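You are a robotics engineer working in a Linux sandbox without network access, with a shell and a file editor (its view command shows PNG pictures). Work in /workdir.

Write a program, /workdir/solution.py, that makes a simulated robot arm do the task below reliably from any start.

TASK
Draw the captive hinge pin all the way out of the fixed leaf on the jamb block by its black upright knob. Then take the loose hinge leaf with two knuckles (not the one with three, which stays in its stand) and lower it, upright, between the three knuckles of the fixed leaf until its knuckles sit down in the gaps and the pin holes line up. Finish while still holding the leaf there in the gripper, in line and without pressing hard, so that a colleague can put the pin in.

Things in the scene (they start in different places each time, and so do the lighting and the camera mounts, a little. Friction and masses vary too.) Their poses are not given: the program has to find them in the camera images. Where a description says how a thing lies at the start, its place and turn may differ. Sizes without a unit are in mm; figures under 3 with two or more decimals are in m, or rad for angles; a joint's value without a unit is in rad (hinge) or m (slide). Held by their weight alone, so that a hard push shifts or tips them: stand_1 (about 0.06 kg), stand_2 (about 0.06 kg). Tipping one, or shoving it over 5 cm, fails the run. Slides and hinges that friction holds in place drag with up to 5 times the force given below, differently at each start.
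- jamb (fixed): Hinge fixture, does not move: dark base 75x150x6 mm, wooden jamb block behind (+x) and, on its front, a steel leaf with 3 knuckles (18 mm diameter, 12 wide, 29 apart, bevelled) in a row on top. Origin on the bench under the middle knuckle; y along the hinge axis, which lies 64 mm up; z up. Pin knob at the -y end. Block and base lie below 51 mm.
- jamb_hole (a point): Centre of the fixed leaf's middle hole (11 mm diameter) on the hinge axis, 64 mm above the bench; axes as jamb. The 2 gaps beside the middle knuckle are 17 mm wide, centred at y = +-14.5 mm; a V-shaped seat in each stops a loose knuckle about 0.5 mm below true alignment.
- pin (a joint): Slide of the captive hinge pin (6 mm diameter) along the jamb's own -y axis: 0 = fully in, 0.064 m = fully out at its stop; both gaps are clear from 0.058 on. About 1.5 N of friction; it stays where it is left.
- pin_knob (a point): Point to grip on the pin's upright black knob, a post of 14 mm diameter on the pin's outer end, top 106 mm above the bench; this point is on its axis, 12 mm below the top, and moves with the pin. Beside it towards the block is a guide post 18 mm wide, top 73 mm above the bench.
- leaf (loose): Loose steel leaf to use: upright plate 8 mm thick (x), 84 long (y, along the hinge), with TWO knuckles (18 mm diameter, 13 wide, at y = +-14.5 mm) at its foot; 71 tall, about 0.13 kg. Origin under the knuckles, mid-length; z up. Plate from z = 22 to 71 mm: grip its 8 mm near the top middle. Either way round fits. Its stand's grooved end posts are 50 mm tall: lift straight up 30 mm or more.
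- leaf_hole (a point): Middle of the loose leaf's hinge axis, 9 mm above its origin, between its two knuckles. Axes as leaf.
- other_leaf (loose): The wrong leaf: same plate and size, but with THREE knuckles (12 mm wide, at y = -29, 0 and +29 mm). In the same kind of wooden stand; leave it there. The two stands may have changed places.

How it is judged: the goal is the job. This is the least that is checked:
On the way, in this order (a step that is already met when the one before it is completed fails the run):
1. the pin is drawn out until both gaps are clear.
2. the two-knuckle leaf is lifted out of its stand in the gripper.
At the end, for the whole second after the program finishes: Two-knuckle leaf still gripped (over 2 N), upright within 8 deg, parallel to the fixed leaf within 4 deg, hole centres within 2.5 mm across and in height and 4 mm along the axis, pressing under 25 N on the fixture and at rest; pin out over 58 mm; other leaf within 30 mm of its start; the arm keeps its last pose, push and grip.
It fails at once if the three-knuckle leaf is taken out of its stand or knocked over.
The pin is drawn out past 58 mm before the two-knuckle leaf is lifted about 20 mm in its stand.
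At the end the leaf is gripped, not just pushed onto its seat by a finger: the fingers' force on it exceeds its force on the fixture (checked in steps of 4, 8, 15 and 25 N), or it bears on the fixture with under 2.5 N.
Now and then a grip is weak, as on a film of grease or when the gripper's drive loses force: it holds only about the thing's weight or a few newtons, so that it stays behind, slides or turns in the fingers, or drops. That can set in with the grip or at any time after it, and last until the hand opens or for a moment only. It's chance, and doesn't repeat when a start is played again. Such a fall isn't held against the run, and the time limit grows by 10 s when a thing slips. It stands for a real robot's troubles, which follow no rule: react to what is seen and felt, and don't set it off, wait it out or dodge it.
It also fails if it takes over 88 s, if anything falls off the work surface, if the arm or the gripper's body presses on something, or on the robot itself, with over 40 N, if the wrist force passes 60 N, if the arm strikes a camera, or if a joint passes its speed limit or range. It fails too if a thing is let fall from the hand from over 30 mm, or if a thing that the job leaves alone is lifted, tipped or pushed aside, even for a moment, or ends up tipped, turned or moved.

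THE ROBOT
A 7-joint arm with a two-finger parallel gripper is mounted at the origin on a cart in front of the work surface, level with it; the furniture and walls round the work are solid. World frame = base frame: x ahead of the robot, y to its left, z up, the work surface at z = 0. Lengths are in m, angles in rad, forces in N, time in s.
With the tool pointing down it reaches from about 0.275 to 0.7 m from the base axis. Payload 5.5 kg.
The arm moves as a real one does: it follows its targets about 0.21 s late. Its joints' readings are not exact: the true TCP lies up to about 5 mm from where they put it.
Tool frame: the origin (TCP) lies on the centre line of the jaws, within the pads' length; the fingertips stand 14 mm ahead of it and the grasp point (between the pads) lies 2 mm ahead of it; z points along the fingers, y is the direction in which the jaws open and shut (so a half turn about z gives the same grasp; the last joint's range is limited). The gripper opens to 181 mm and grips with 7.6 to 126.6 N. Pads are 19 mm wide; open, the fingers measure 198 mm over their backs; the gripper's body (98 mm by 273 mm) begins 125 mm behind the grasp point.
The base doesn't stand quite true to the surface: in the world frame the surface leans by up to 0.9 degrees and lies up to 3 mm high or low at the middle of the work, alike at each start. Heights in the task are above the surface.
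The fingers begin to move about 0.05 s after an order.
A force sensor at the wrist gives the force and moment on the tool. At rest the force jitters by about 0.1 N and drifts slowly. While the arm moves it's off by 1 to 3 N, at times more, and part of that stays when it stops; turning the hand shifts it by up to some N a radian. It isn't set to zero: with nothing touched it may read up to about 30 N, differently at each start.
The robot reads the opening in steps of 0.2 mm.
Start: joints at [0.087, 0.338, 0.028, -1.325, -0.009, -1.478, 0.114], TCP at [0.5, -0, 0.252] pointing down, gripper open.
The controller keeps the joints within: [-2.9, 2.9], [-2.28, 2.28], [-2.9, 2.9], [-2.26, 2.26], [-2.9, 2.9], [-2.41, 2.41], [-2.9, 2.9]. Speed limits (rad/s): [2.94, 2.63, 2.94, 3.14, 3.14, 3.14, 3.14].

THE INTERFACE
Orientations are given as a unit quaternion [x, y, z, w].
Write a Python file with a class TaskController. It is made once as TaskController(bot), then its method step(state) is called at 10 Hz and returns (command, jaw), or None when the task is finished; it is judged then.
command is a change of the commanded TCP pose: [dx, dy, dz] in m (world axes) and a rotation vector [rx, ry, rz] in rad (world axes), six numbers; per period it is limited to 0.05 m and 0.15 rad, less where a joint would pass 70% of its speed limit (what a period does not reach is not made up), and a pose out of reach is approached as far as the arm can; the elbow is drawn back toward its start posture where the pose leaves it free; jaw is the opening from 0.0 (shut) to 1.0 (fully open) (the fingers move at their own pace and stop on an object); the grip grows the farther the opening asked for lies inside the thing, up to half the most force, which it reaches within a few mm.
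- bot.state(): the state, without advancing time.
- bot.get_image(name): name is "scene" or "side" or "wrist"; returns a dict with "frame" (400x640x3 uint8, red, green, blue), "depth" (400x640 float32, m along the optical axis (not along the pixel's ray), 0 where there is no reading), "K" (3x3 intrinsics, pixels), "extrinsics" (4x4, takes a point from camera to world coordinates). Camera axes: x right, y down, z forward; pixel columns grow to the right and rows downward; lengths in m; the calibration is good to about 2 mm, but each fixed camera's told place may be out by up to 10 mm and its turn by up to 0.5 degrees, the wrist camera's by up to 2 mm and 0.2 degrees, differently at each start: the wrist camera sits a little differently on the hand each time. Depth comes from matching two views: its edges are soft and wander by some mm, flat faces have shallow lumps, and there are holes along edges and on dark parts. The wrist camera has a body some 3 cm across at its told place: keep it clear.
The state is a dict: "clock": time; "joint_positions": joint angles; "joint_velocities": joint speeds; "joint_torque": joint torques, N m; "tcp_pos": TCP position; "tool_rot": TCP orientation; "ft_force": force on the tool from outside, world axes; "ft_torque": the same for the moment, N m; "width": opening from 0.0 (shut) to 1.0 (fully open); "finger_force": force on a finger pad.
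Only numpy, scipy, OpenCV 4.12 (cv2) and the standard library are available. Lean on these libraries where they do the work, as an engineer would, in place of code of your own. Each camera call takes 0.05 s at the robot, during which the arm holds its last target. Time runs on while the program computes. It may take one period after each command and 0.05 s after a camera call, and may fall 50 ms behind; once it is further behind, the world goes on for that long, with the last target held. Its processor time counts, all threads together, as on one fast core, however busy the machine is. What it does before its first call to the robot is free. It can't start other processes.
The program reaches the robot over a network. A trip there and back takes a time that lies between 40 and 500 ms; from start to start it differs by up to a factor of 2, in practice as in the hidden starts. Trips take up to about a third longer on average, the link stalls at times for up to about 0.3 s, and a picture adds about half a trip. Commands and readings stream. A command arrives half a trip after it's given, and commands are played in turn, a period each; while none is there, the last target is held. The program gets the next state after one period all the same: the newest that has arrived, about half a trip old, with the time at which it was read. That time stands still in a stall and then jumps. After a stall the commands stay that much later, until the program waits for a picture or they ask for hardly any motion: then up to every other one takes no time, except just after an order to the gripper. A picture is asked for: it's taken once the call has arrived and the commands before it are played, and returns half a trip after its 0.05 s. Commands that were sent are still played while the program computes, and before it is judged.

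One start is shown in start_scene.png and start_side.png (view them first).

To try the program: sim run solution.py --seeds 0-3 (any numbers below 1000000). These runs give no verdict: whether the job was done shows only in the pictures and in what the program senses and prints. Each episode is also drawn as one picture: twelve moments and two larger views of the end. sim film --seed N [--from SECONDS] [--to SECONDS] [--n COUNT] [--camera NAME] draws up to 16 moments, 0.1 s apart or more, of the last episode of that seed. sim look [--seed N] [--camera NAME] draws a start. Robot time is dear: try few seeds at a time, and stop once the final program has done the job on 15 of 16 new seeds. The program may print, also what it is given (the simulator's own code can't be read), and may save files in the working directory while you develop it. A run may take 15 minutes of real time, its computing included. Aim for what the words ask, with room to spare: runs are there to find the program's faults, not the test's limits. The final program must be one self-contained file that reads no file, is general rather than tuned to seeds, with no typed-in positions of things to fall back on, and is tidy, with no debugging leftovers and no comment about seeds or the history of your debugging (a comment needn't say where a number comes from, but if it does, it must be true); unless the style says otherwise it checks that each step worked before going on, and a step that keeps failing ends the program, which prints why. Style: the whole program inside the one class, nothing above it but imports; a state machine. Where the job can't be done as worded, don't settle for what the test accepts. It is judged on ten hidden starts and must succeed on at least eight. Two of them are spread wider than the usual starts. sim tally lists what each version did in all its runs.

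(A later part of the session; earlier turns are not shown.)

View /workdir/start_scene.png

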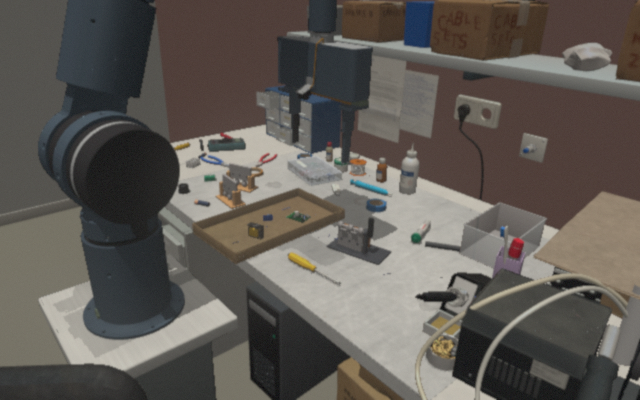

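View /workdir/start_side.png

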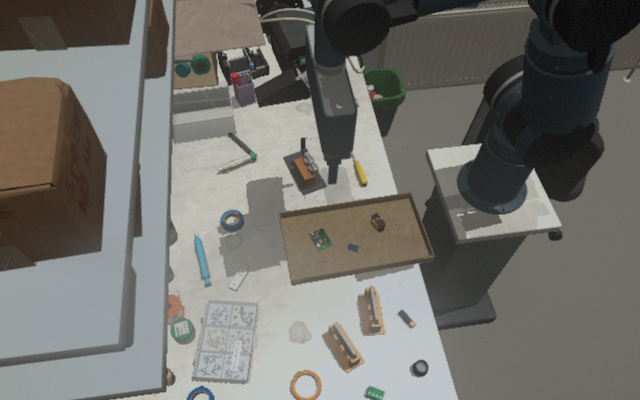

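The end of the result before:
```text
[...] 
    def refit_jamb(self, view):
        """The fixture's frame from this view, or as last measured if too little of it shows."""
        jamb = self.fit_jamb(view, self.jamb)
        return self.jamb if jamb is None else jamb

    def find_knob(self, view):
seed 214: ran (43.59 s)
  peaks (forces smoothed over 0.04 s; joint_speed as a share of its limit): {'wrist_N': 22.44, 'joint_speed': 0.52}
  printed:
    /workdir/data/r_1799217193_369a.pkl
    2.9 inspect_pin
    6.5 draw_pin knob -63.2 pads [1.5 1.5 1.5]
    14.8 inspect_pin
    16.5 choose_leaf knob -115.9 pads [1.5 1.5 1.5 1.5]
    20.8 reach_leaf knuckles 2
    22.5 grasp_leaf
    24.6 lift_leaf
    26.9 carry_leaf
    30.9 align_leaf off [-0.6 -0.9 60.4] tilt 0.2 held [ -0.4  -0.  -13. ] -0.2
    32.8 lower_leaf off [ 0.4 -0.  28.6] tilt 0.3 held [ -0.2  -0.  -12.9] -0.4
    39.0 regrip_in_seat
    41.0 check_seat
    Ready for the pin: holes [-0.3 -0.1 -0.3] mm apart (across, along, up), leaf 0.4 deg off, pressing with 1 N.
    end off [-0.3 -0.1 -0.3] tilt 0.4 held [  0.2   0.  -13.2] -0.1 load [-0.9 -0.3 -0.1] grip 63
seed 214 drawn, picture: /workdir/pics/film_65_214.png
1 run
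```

```bash
cd /workdir && md5sum solution.py && sim run solution.py --seeds 300-307 2>&1 | grep -v "drawn" && sim run solution.py --seeds 308-315 2>&1 | grep -v "drawn"
```

```text
4d923fee45e3dacc8baef267508d9647  solution.py
seed 300: ran (40.07 s)
  peaks (forces smoothed over 0.04 s; joint_speed as a share of its limit): {'wrist_N': 15.54, 'joint_speed': 0.48}
  printed:
    Ready for the pin: holes [ 0.7 -0.8  1.4] mm apart (across, along, up), leaf 0.3 deg off, pressing with 0 N.
seed 301: ran (45.59 s)
  peaks (forces smoothed over 0.04 s; joint_speed as a share of its limit): {'wrist_N': 25.88, 'joint_speed': 0.54}
  printed:
    Ready for the pin: holes [-0.1 -0.3  0.4] mm apart (across, along, up), leaf 0.6 deg off, pressing with 3 N.
seed 302: ran (42.8 s)
  peaks (forces smoothed over 0.04 s; joint_speed as a share of its limit): {'wrist_N': 24.54, 'joint_speed': 0.45}
  printed:
    Ready for the pin: holes [-0.2 -0.7 -0.3] mm apart (across, along, up), leaf 0.2 deg off, pressing with 2 N.
seed 303: ran (45.59 s)
  peaks (forces smoothed over 0.04 s; joint_speed as a share of its limit): {'wrist_N': 25.3, 'joint_speed': 0.46}
  printed:
    Ready for the pin: holes [0.5 0.1 0.7] mm apart (across, along, up), leaf 0.4 deg off, pressing with 8 N.
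seed 304: ran (40.88 s)
  peaks (forces smoothed over 0.04 s; joint_speed as a share of its limit): {'wrist_N': 21.56, 'joint_speed': 0.46}
  printed:
    Ready for the pin: holes [ 0.1 -0.7  0. ] mm apart (across, along, up), leaf 0.5 deg off, pressing with 0 N.
seed 305: ran (40.48 s)
  peaks (forces smoothed over 0.04 s; joint_speed as a share of its limit): {'wrist_N': 20.72, 'joint_speed': 0.48}
  printed:
    Ready for the pin: holes [-0.2 -0.3 -0.1] mm apart (across, along, up), leaf 0.1 deg off, pressing with 0 N.
seed 306: ran (45.64 s)
  peaks (forces smoothed over 0.04 s; joint_speed as a share of its limit): {'wrist_N': 24.77, 'joint_speed': 0.49}
  printed:
    Ready for the pin: holes [ 0.1 -1.6 -0.4] mm apart (across, along, up), leaf 0.1 deg off, pressing with 6 N.
seed 307: ran (43.39 s)
  peaks (forces smoothed over 0.04 s; joint_speed as a share of its limit): {'wrist_N': 26.03, 'joint_speed': 0.49}
  printed:
    Ready for the pin: holes [-0.4 -0.6 -0.5] mm apart (across, along, up), leaf 0.8 deg off, pressing with 3 N.
8 run
seed 308: ran (40.4 s)
  peaks (forces smoothed over 0.04 s; joint_speed as a share of its limit): {'wrist_N': 21.41, 'joint_speed': 0.54}
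  printed:
    Ready for the pin: holes [-0.1 -0.  -0.2] mm apart (across, along, up), leaf 0.2 deg off, pressing with 0 N.
seed 309: ran (41.41 s)
  peaks (forces smoothed over 0.04 s; joint_speed as a share of its limit): {'wrist_N': 19.95, 'joint_speed': 0.49}
  printed:
    Ready for the pin: holes [ 0.5 -0.2  1.1] mm apart (across, along, up), leaf 0.2 deg off, pressing with 0 N.
seed 310: ran (52.63 s)
  peaks (forces smoothed over 0.04 s; joint_speed as a share of its limit): {'wrist_N': 24.23, 'joint_speed': 0.54}
  printed:
    Ready for the pin: holes [ 0.2 -0.2 -0.5] mm apart (across, along, up), leaf 0.2 deg off, pressing with 5 N.
seed 311: ran (40.58 s)
  peaks (forces smoothed over 0.04 s; joint_speed as a share of its limit): {'wrist_N': 19.54, 'joint_speed': 0.47}
  printed:
    Ready for the pin: holes [-0.3  0.5 -0.2] mm apart (across, along, up), leaf 0.3 deg off, pressing with 1 N.
seed 312: ran (43.1 s)
  peaks (forces smoothed over 0.04 s; joint_speed as a share of its limit): {'wrist_N': 17.55, 'joint_speed': 0.51}
  printed:
    Ready for the pin: holes [ 0.4 -0.6  0.5] mm apart (across, along, up), leaf 0.2 deg off, pressing with 1 N.
seed 313: ran (40.28 s)
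  peaks (forces smoothed over 0.04 s; joint_speed as a share of its limit): {'wrist_N': 19.08, 'joint_speed': 0.51}
  printed:
    Ready for the pin: holes [ 0.3 -0.6 -0.1] mm apart (across, along, up), leaf 0.2 deg off, pressing with 9 N.
seed 314: ran (42.05 s)
  peaks (forces smoothed over 0.04 s; joint_speed as a share of its limit): {'wrist_N': 22.18, 'joint_speed': 0.51}
  printed:
    Ready for the pin: holes [ 0.1 -0.8 -0.3] mm apart (across, along, up), leaf 0.4 deg off, pressing with 4 N.
seed 315: ran (40.41 s)
  peaks (forces smoothed over 0.04 s; joint_speed as a share of its limit): {'wrist_N': 16.69, 'joint_speed': 0.49}
  printed:
    Ready for the pin: holes [ 0.2  0.6 -0.3] mm apart (across, along, up), leaf 0.4 deg off, pressing with 1 N.
8 run
```

```bash
cd /workdir && python3 - <<'E'
import cv2,glob,numpy as np
for name,seeds in (('m1',range(300,308)),('m2',range(308,316))):
    t=[]
    for s in seeds:
        im=cv2.imread(sorted(glob.glob(f'pics/film_*_{s}.png'))[-1])[675:]
        a=cv2.resize(im[100:330,190:400],(411,450)); b=im[:450,680:1130]
        x=np.hstack([a,b]); cv2.putText(x,str(s),(5,30),0,1,(0,255,255),2); t.append(x)
    cv2.imwrite(f'/tmp/{name}.png',np.vstack([np.hstack(t[i:i+2]) for i in range(0,8,2)]))
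E
sim tally | tail -30; python3 -m pyflakes solution.py 2>&1 | head; awk 'length>125' solution.py | wc -l
```

View /tmp/m1.png

View /tmp/m2.png

```text
versions 1-10: 19 runs
version 11, dev/logged.py: 2 runs, on seeds 2-3; peak wrist force 27 N, highest fall 2 mm, largest shift of a thing to be left alone 2 mm
version 12, dev/logged.py: 2 runs, on seeds 2-3; peak wrist force 27 N, highest fall 72 mm, largest shift of a thing to be left alone 2 mm
version 13, dev/logged.py: 2 runs, on seeds 2-3; peak wrist force 27 N, highest fall 766 mm, largest shift of a thing to be left alone 2 mm
version 14, dev/logged.py: 1 runs, on seeds 3; peak wrist force 24 N, highest fall 2 mm, largest shift of a thing to be left alone 2 mm
version 15, dev/logged.py: 1 runs, on seeds 8; peak wrist force 21 N, highest fall 0 mm, largest shift of a thing to be left alone 1 mm
version 16, dev/logged.py: 1 runs, on seeds 9; peak wrist force 19 N, highest fall 1 mm, largest shift of a thing to be left alone 2 mm
version 17, solution.py: 16 runs, on seeds 100-115; peak wrist force 55 N, highest fall 0 mm, largest shift of a thing to be left alone 2 mm
version 18, dev/logged.py: 1 runs, on seeds 114; peak wrist force 27 N, highest fall 0 mm, largest shift of a thing to be left alone 1 mm
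version 19, dev/logged.py: 3 runs, on seeds 113-114,214; peak wrist force 25 N, highest fall 0 mm, largest shift of a thing to be left alone 2 mm
version 20, solution.py: 16 runs, on seeds 200-215; peak wrist force 25 N, highest fall 0 mm, largest shift of a thing to be left alone 2 mm
version 21, dev/logged.py: 1 runs, on seeds 214; peak wrist force 22 N, highest fall 0 mm, largest shift of a thing to be left alone 2 mm
version 22, solution.py as it stands: 16 runs, on seeds 300-315; peak wrist force 26 N, highest fall 0 mm, largest shift of a thing to be left alone 2 mm
0
```

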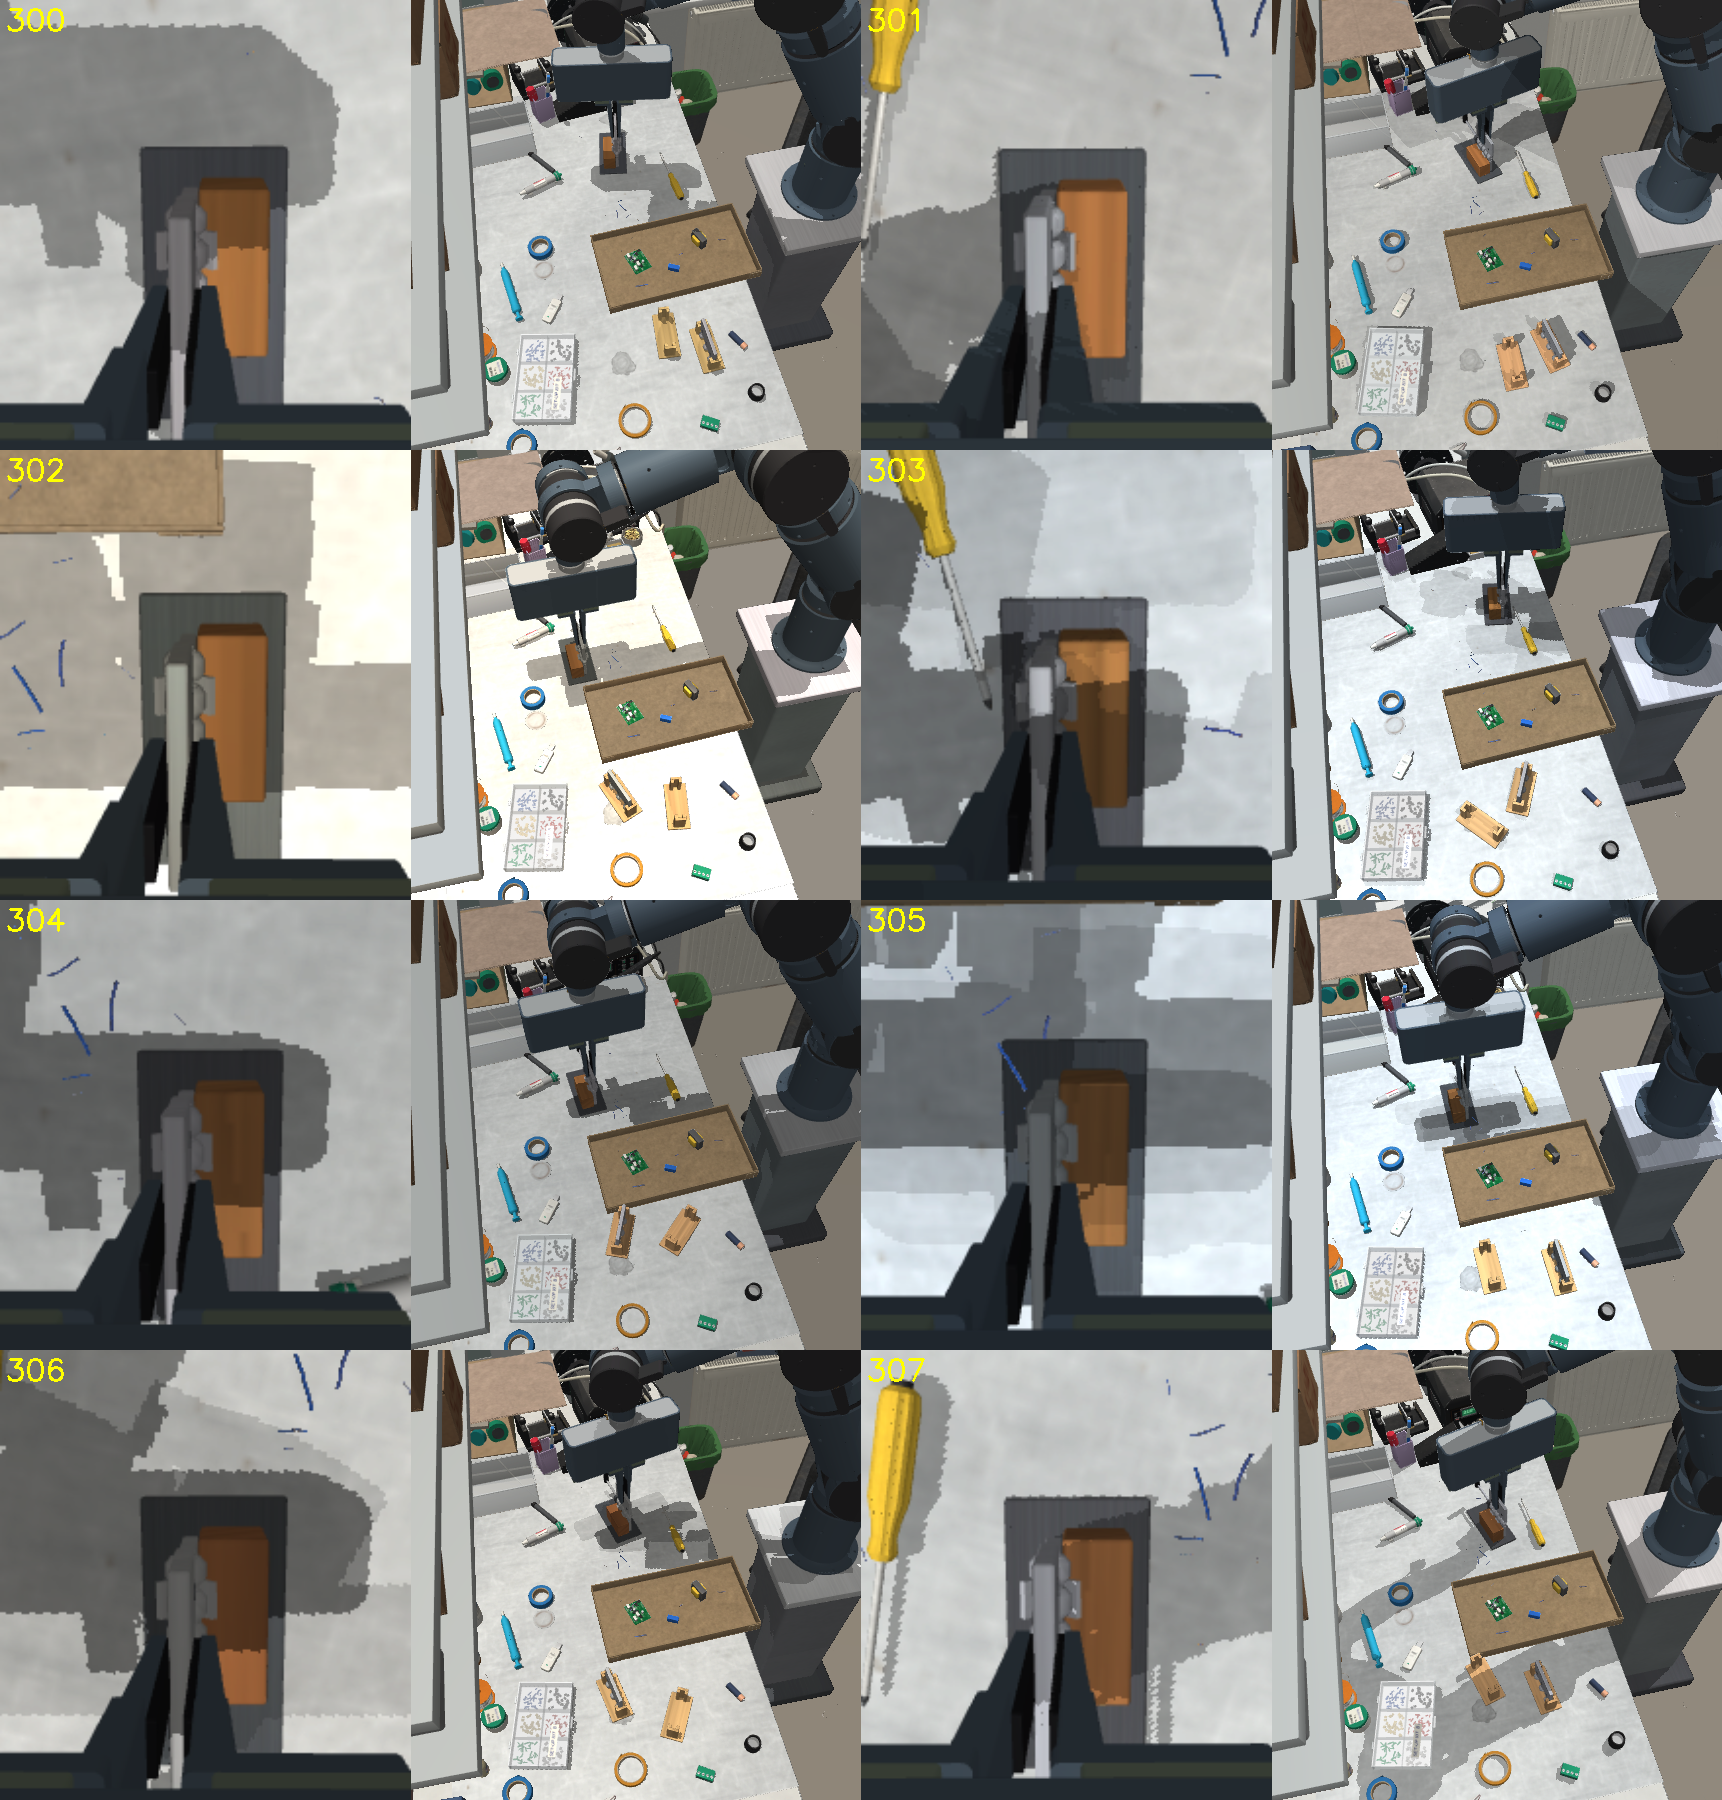

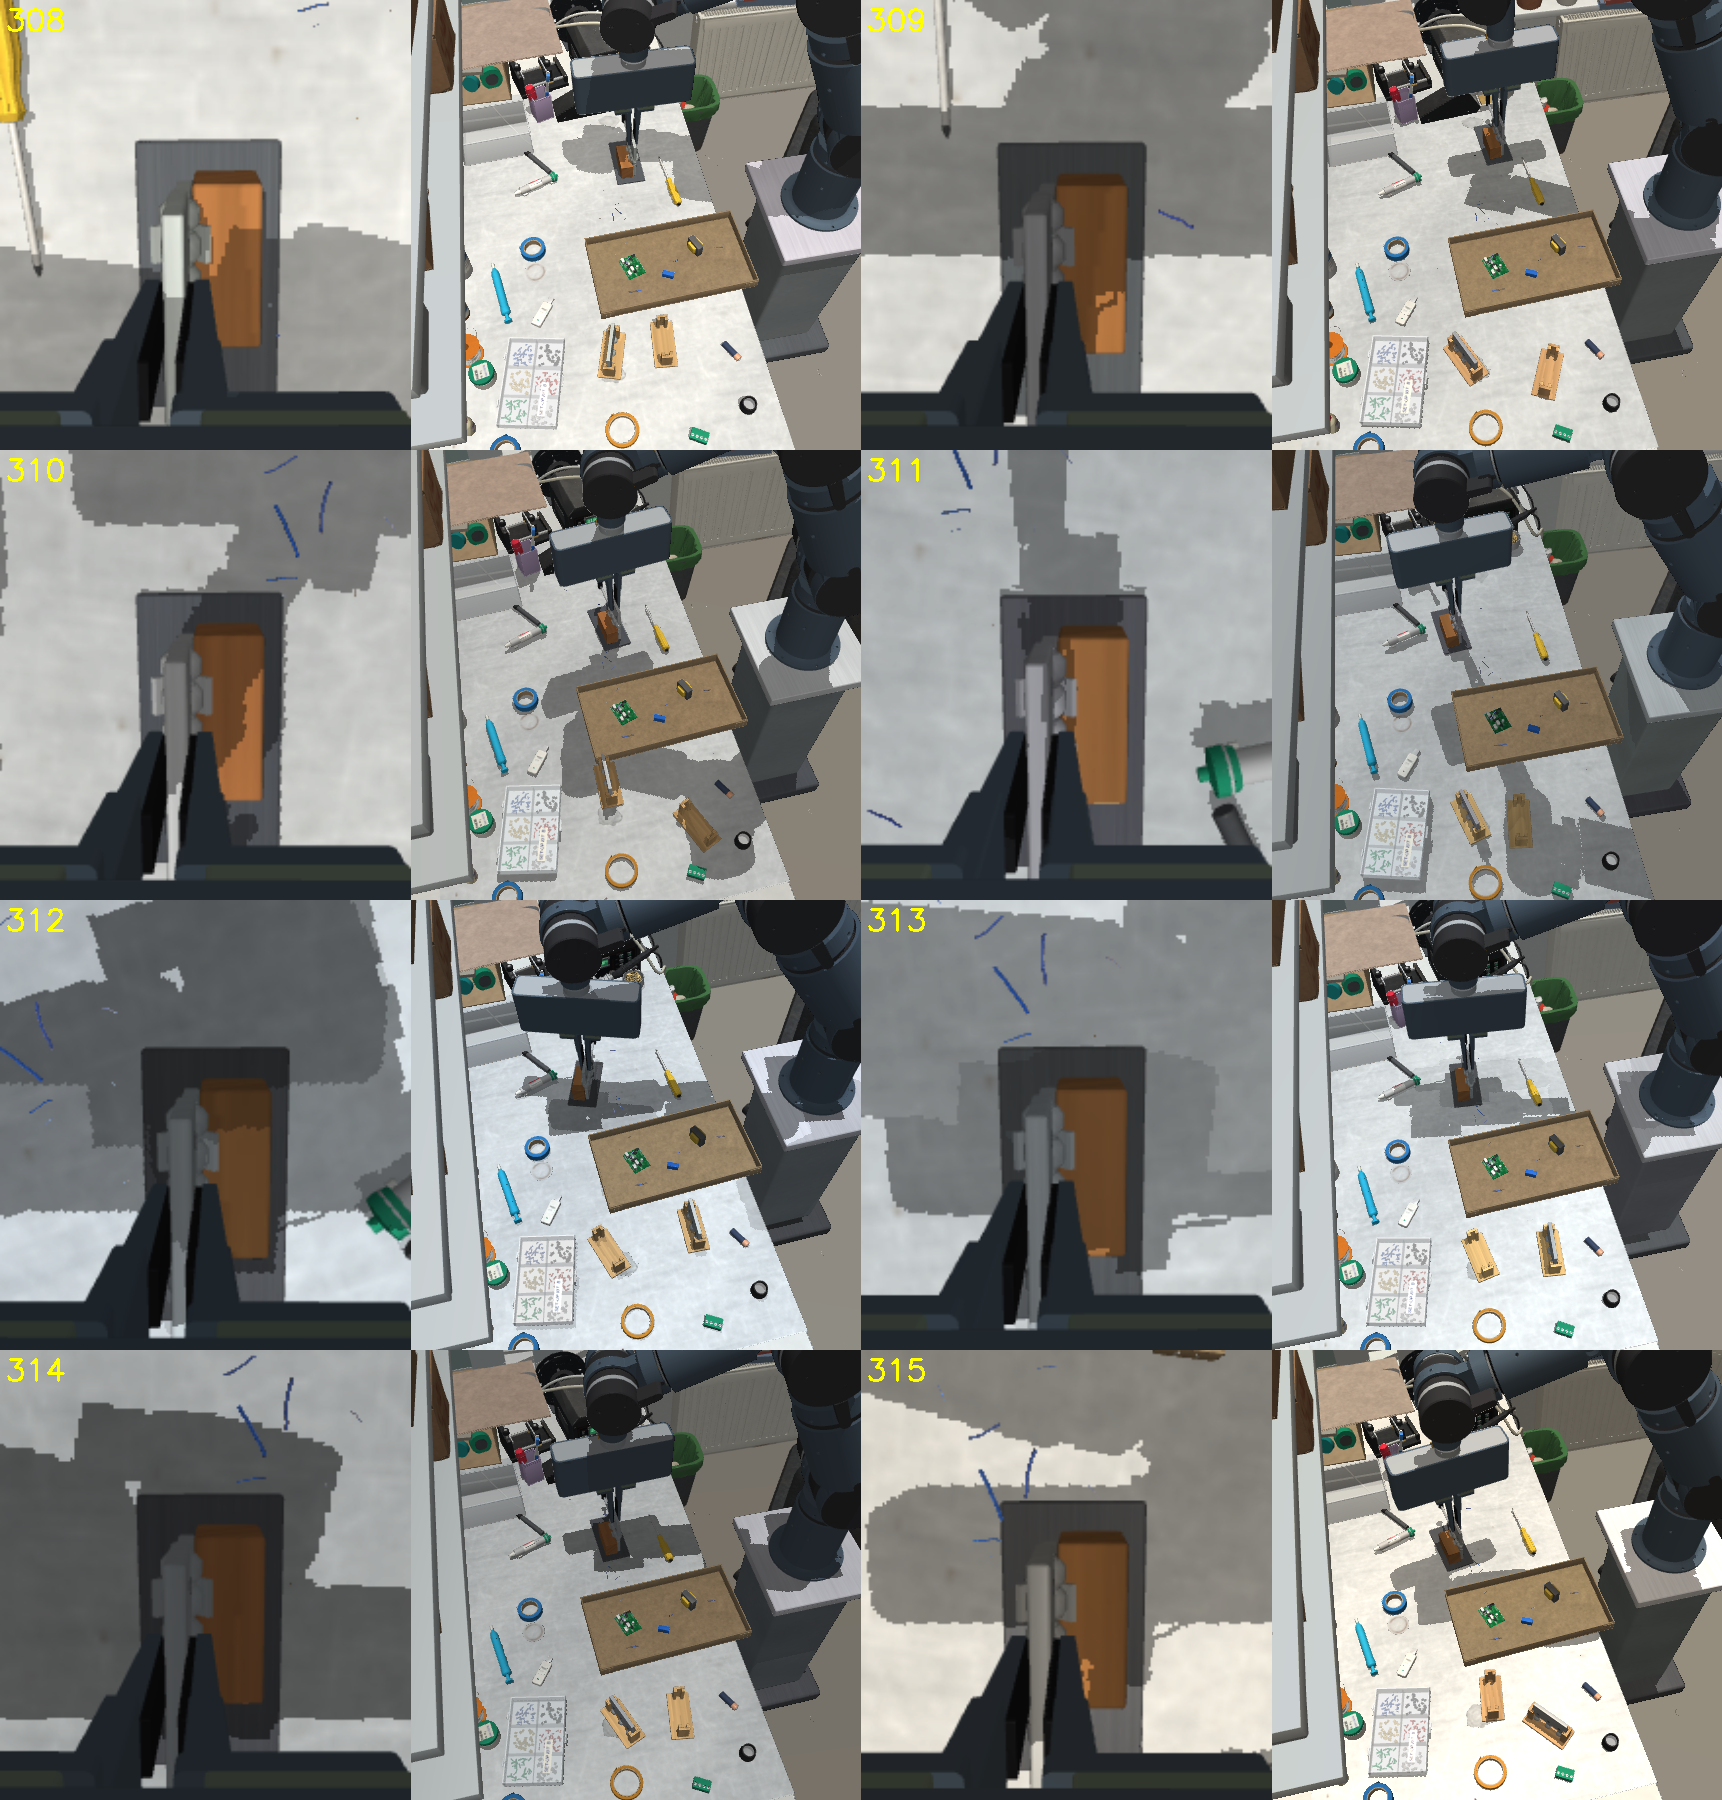

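```bash
cd /workdir && sim tally --help 2>&1 | head; ls -tr pics | grep film | head -40 | tr '\n' ' '; python3 - <<'E'
import cv2,glob,numpy as np,re
fs=sorted(glob.glob('pics/film_*_[23].png'),key=lambda f:(int(f.split('_')[1]),f))[-7:]
t=[]
for f in fs:
    im=cv2.imread(f); x=np.hstack([im[450:675],cv2.resize(im[675:],None,fx=.5,fy=.5)[:225]]); cv2.putText(x,f,(5,215),0,.7,(0,255,255),2); t.append(x)
cv2.imwrite('/tmp/f.png',np.vstack(t))
E
```

View /tmp/f.png

```text
usage: sim tally [-h] [program]

positional arguments:
  program

options:
  -h, --help  show this help message and exit
film_1_0.png film_2_0.png film_3_1.png film_4_1.png film_7_1.png film_7_2.png film_7_3.png film_8_2.png film_9_2.png film_15_2.png film_15_3.png film_15_4.png film_15_5.png film_15_6.png film_15_7.png film_17_3.png film_17_6.png film_19_3.png film_19_6.png film_21_2.png film_21_3.png film_23_2.png film_23_3.png film_25_2.png film_25_3.png film_26_3.png film_27_8.png film_28_9.png film_36_100.png film_36_101.png film_36_102.png film_36_103.png film_36_104.png film_36_105.png film_36_106.png film_36_107.png film_44_108.png film_44_109.png film_44_110.png film_44_111.png
```

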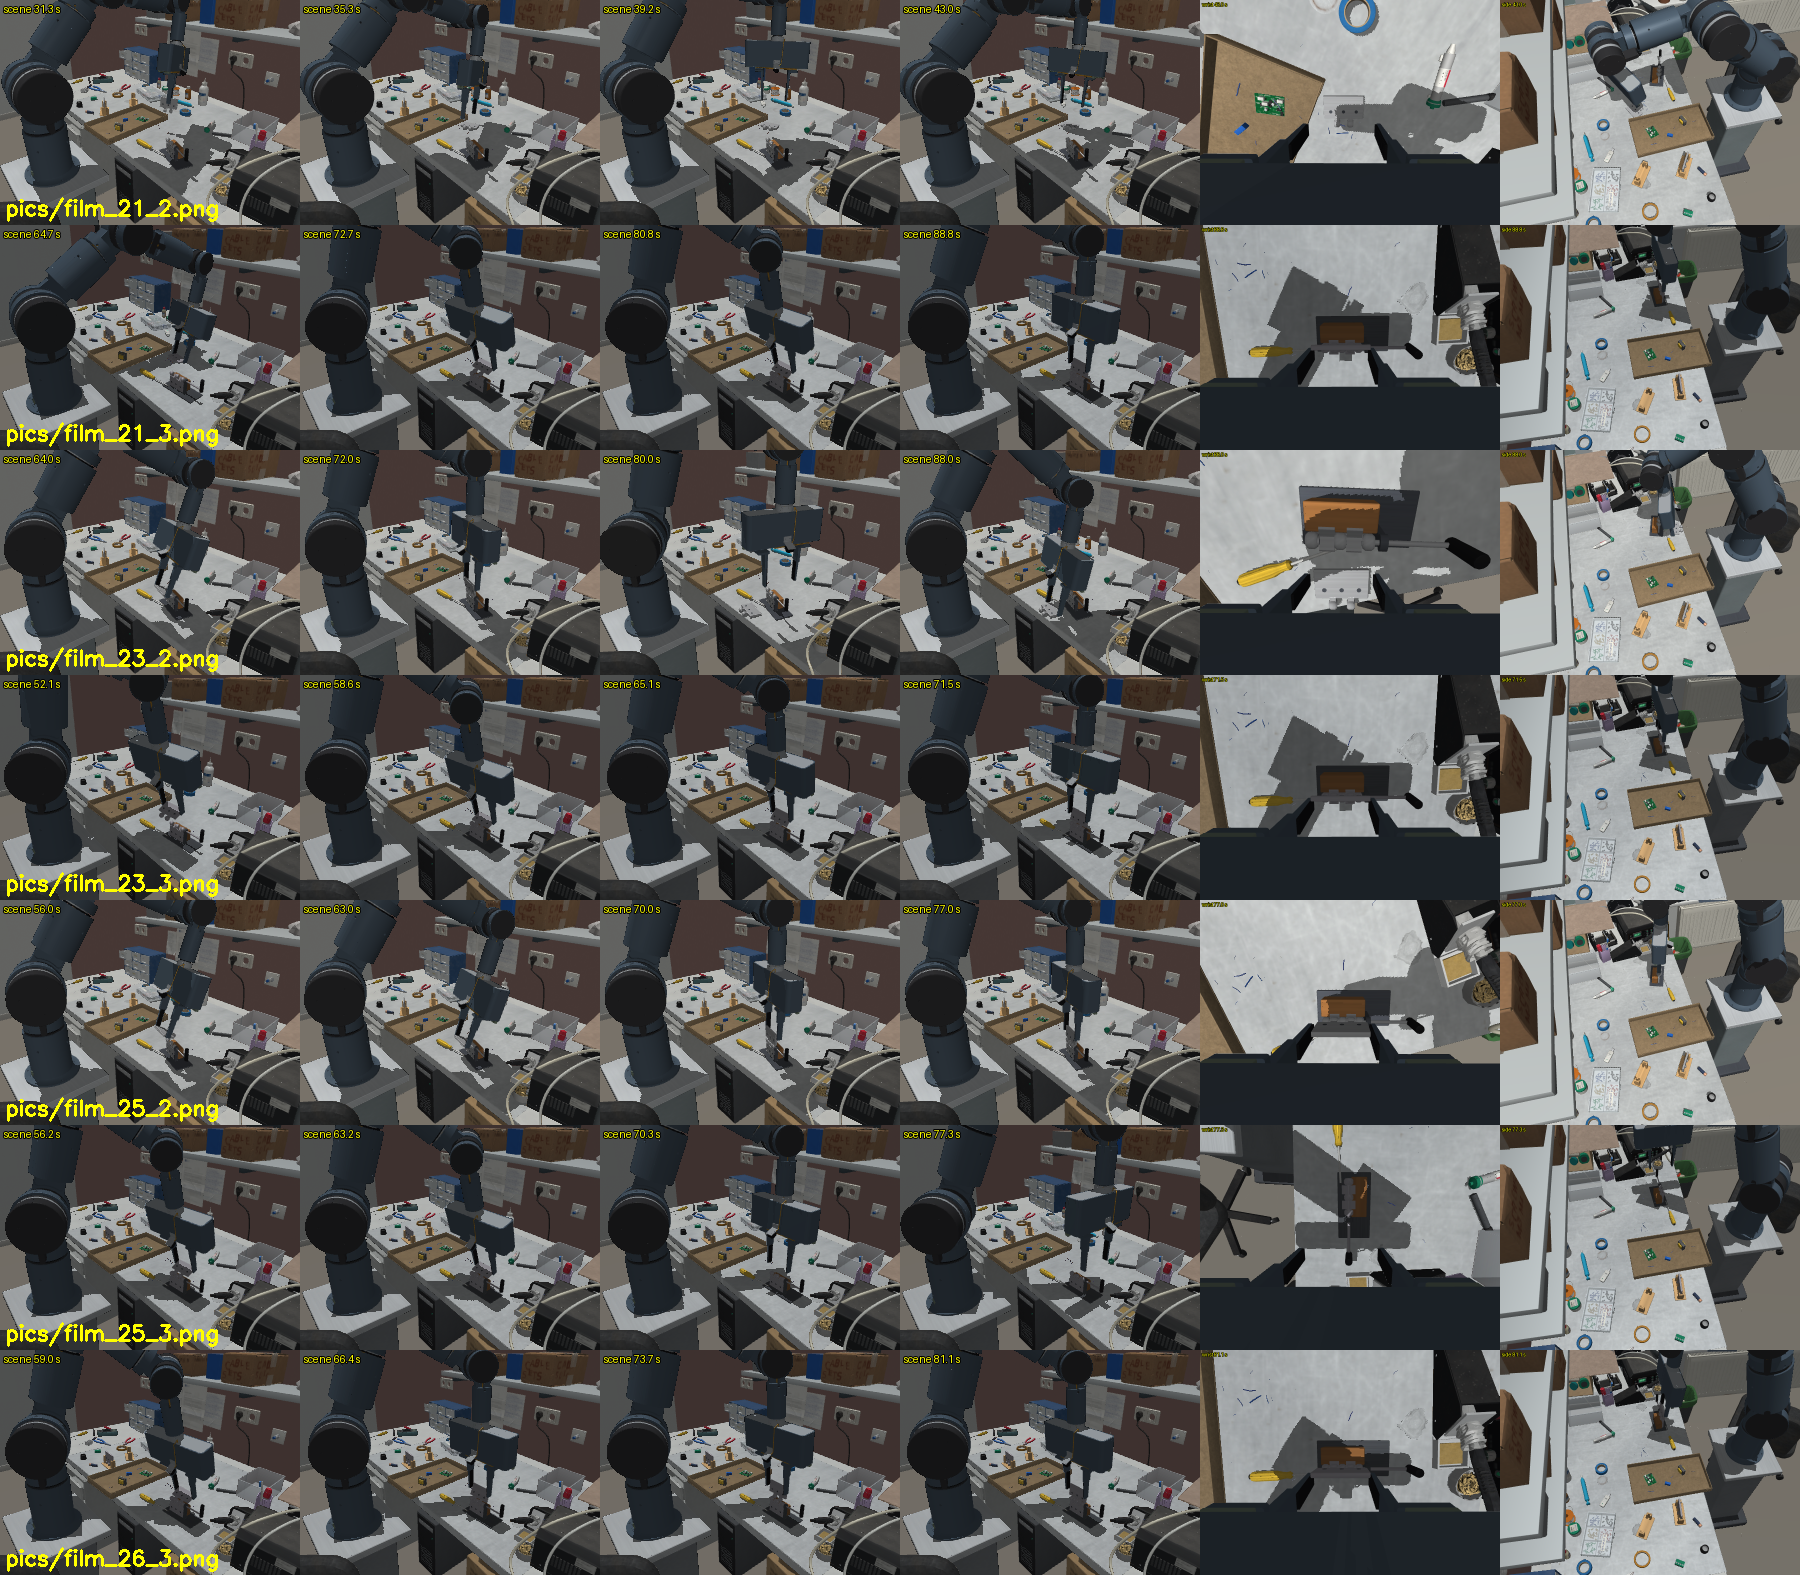

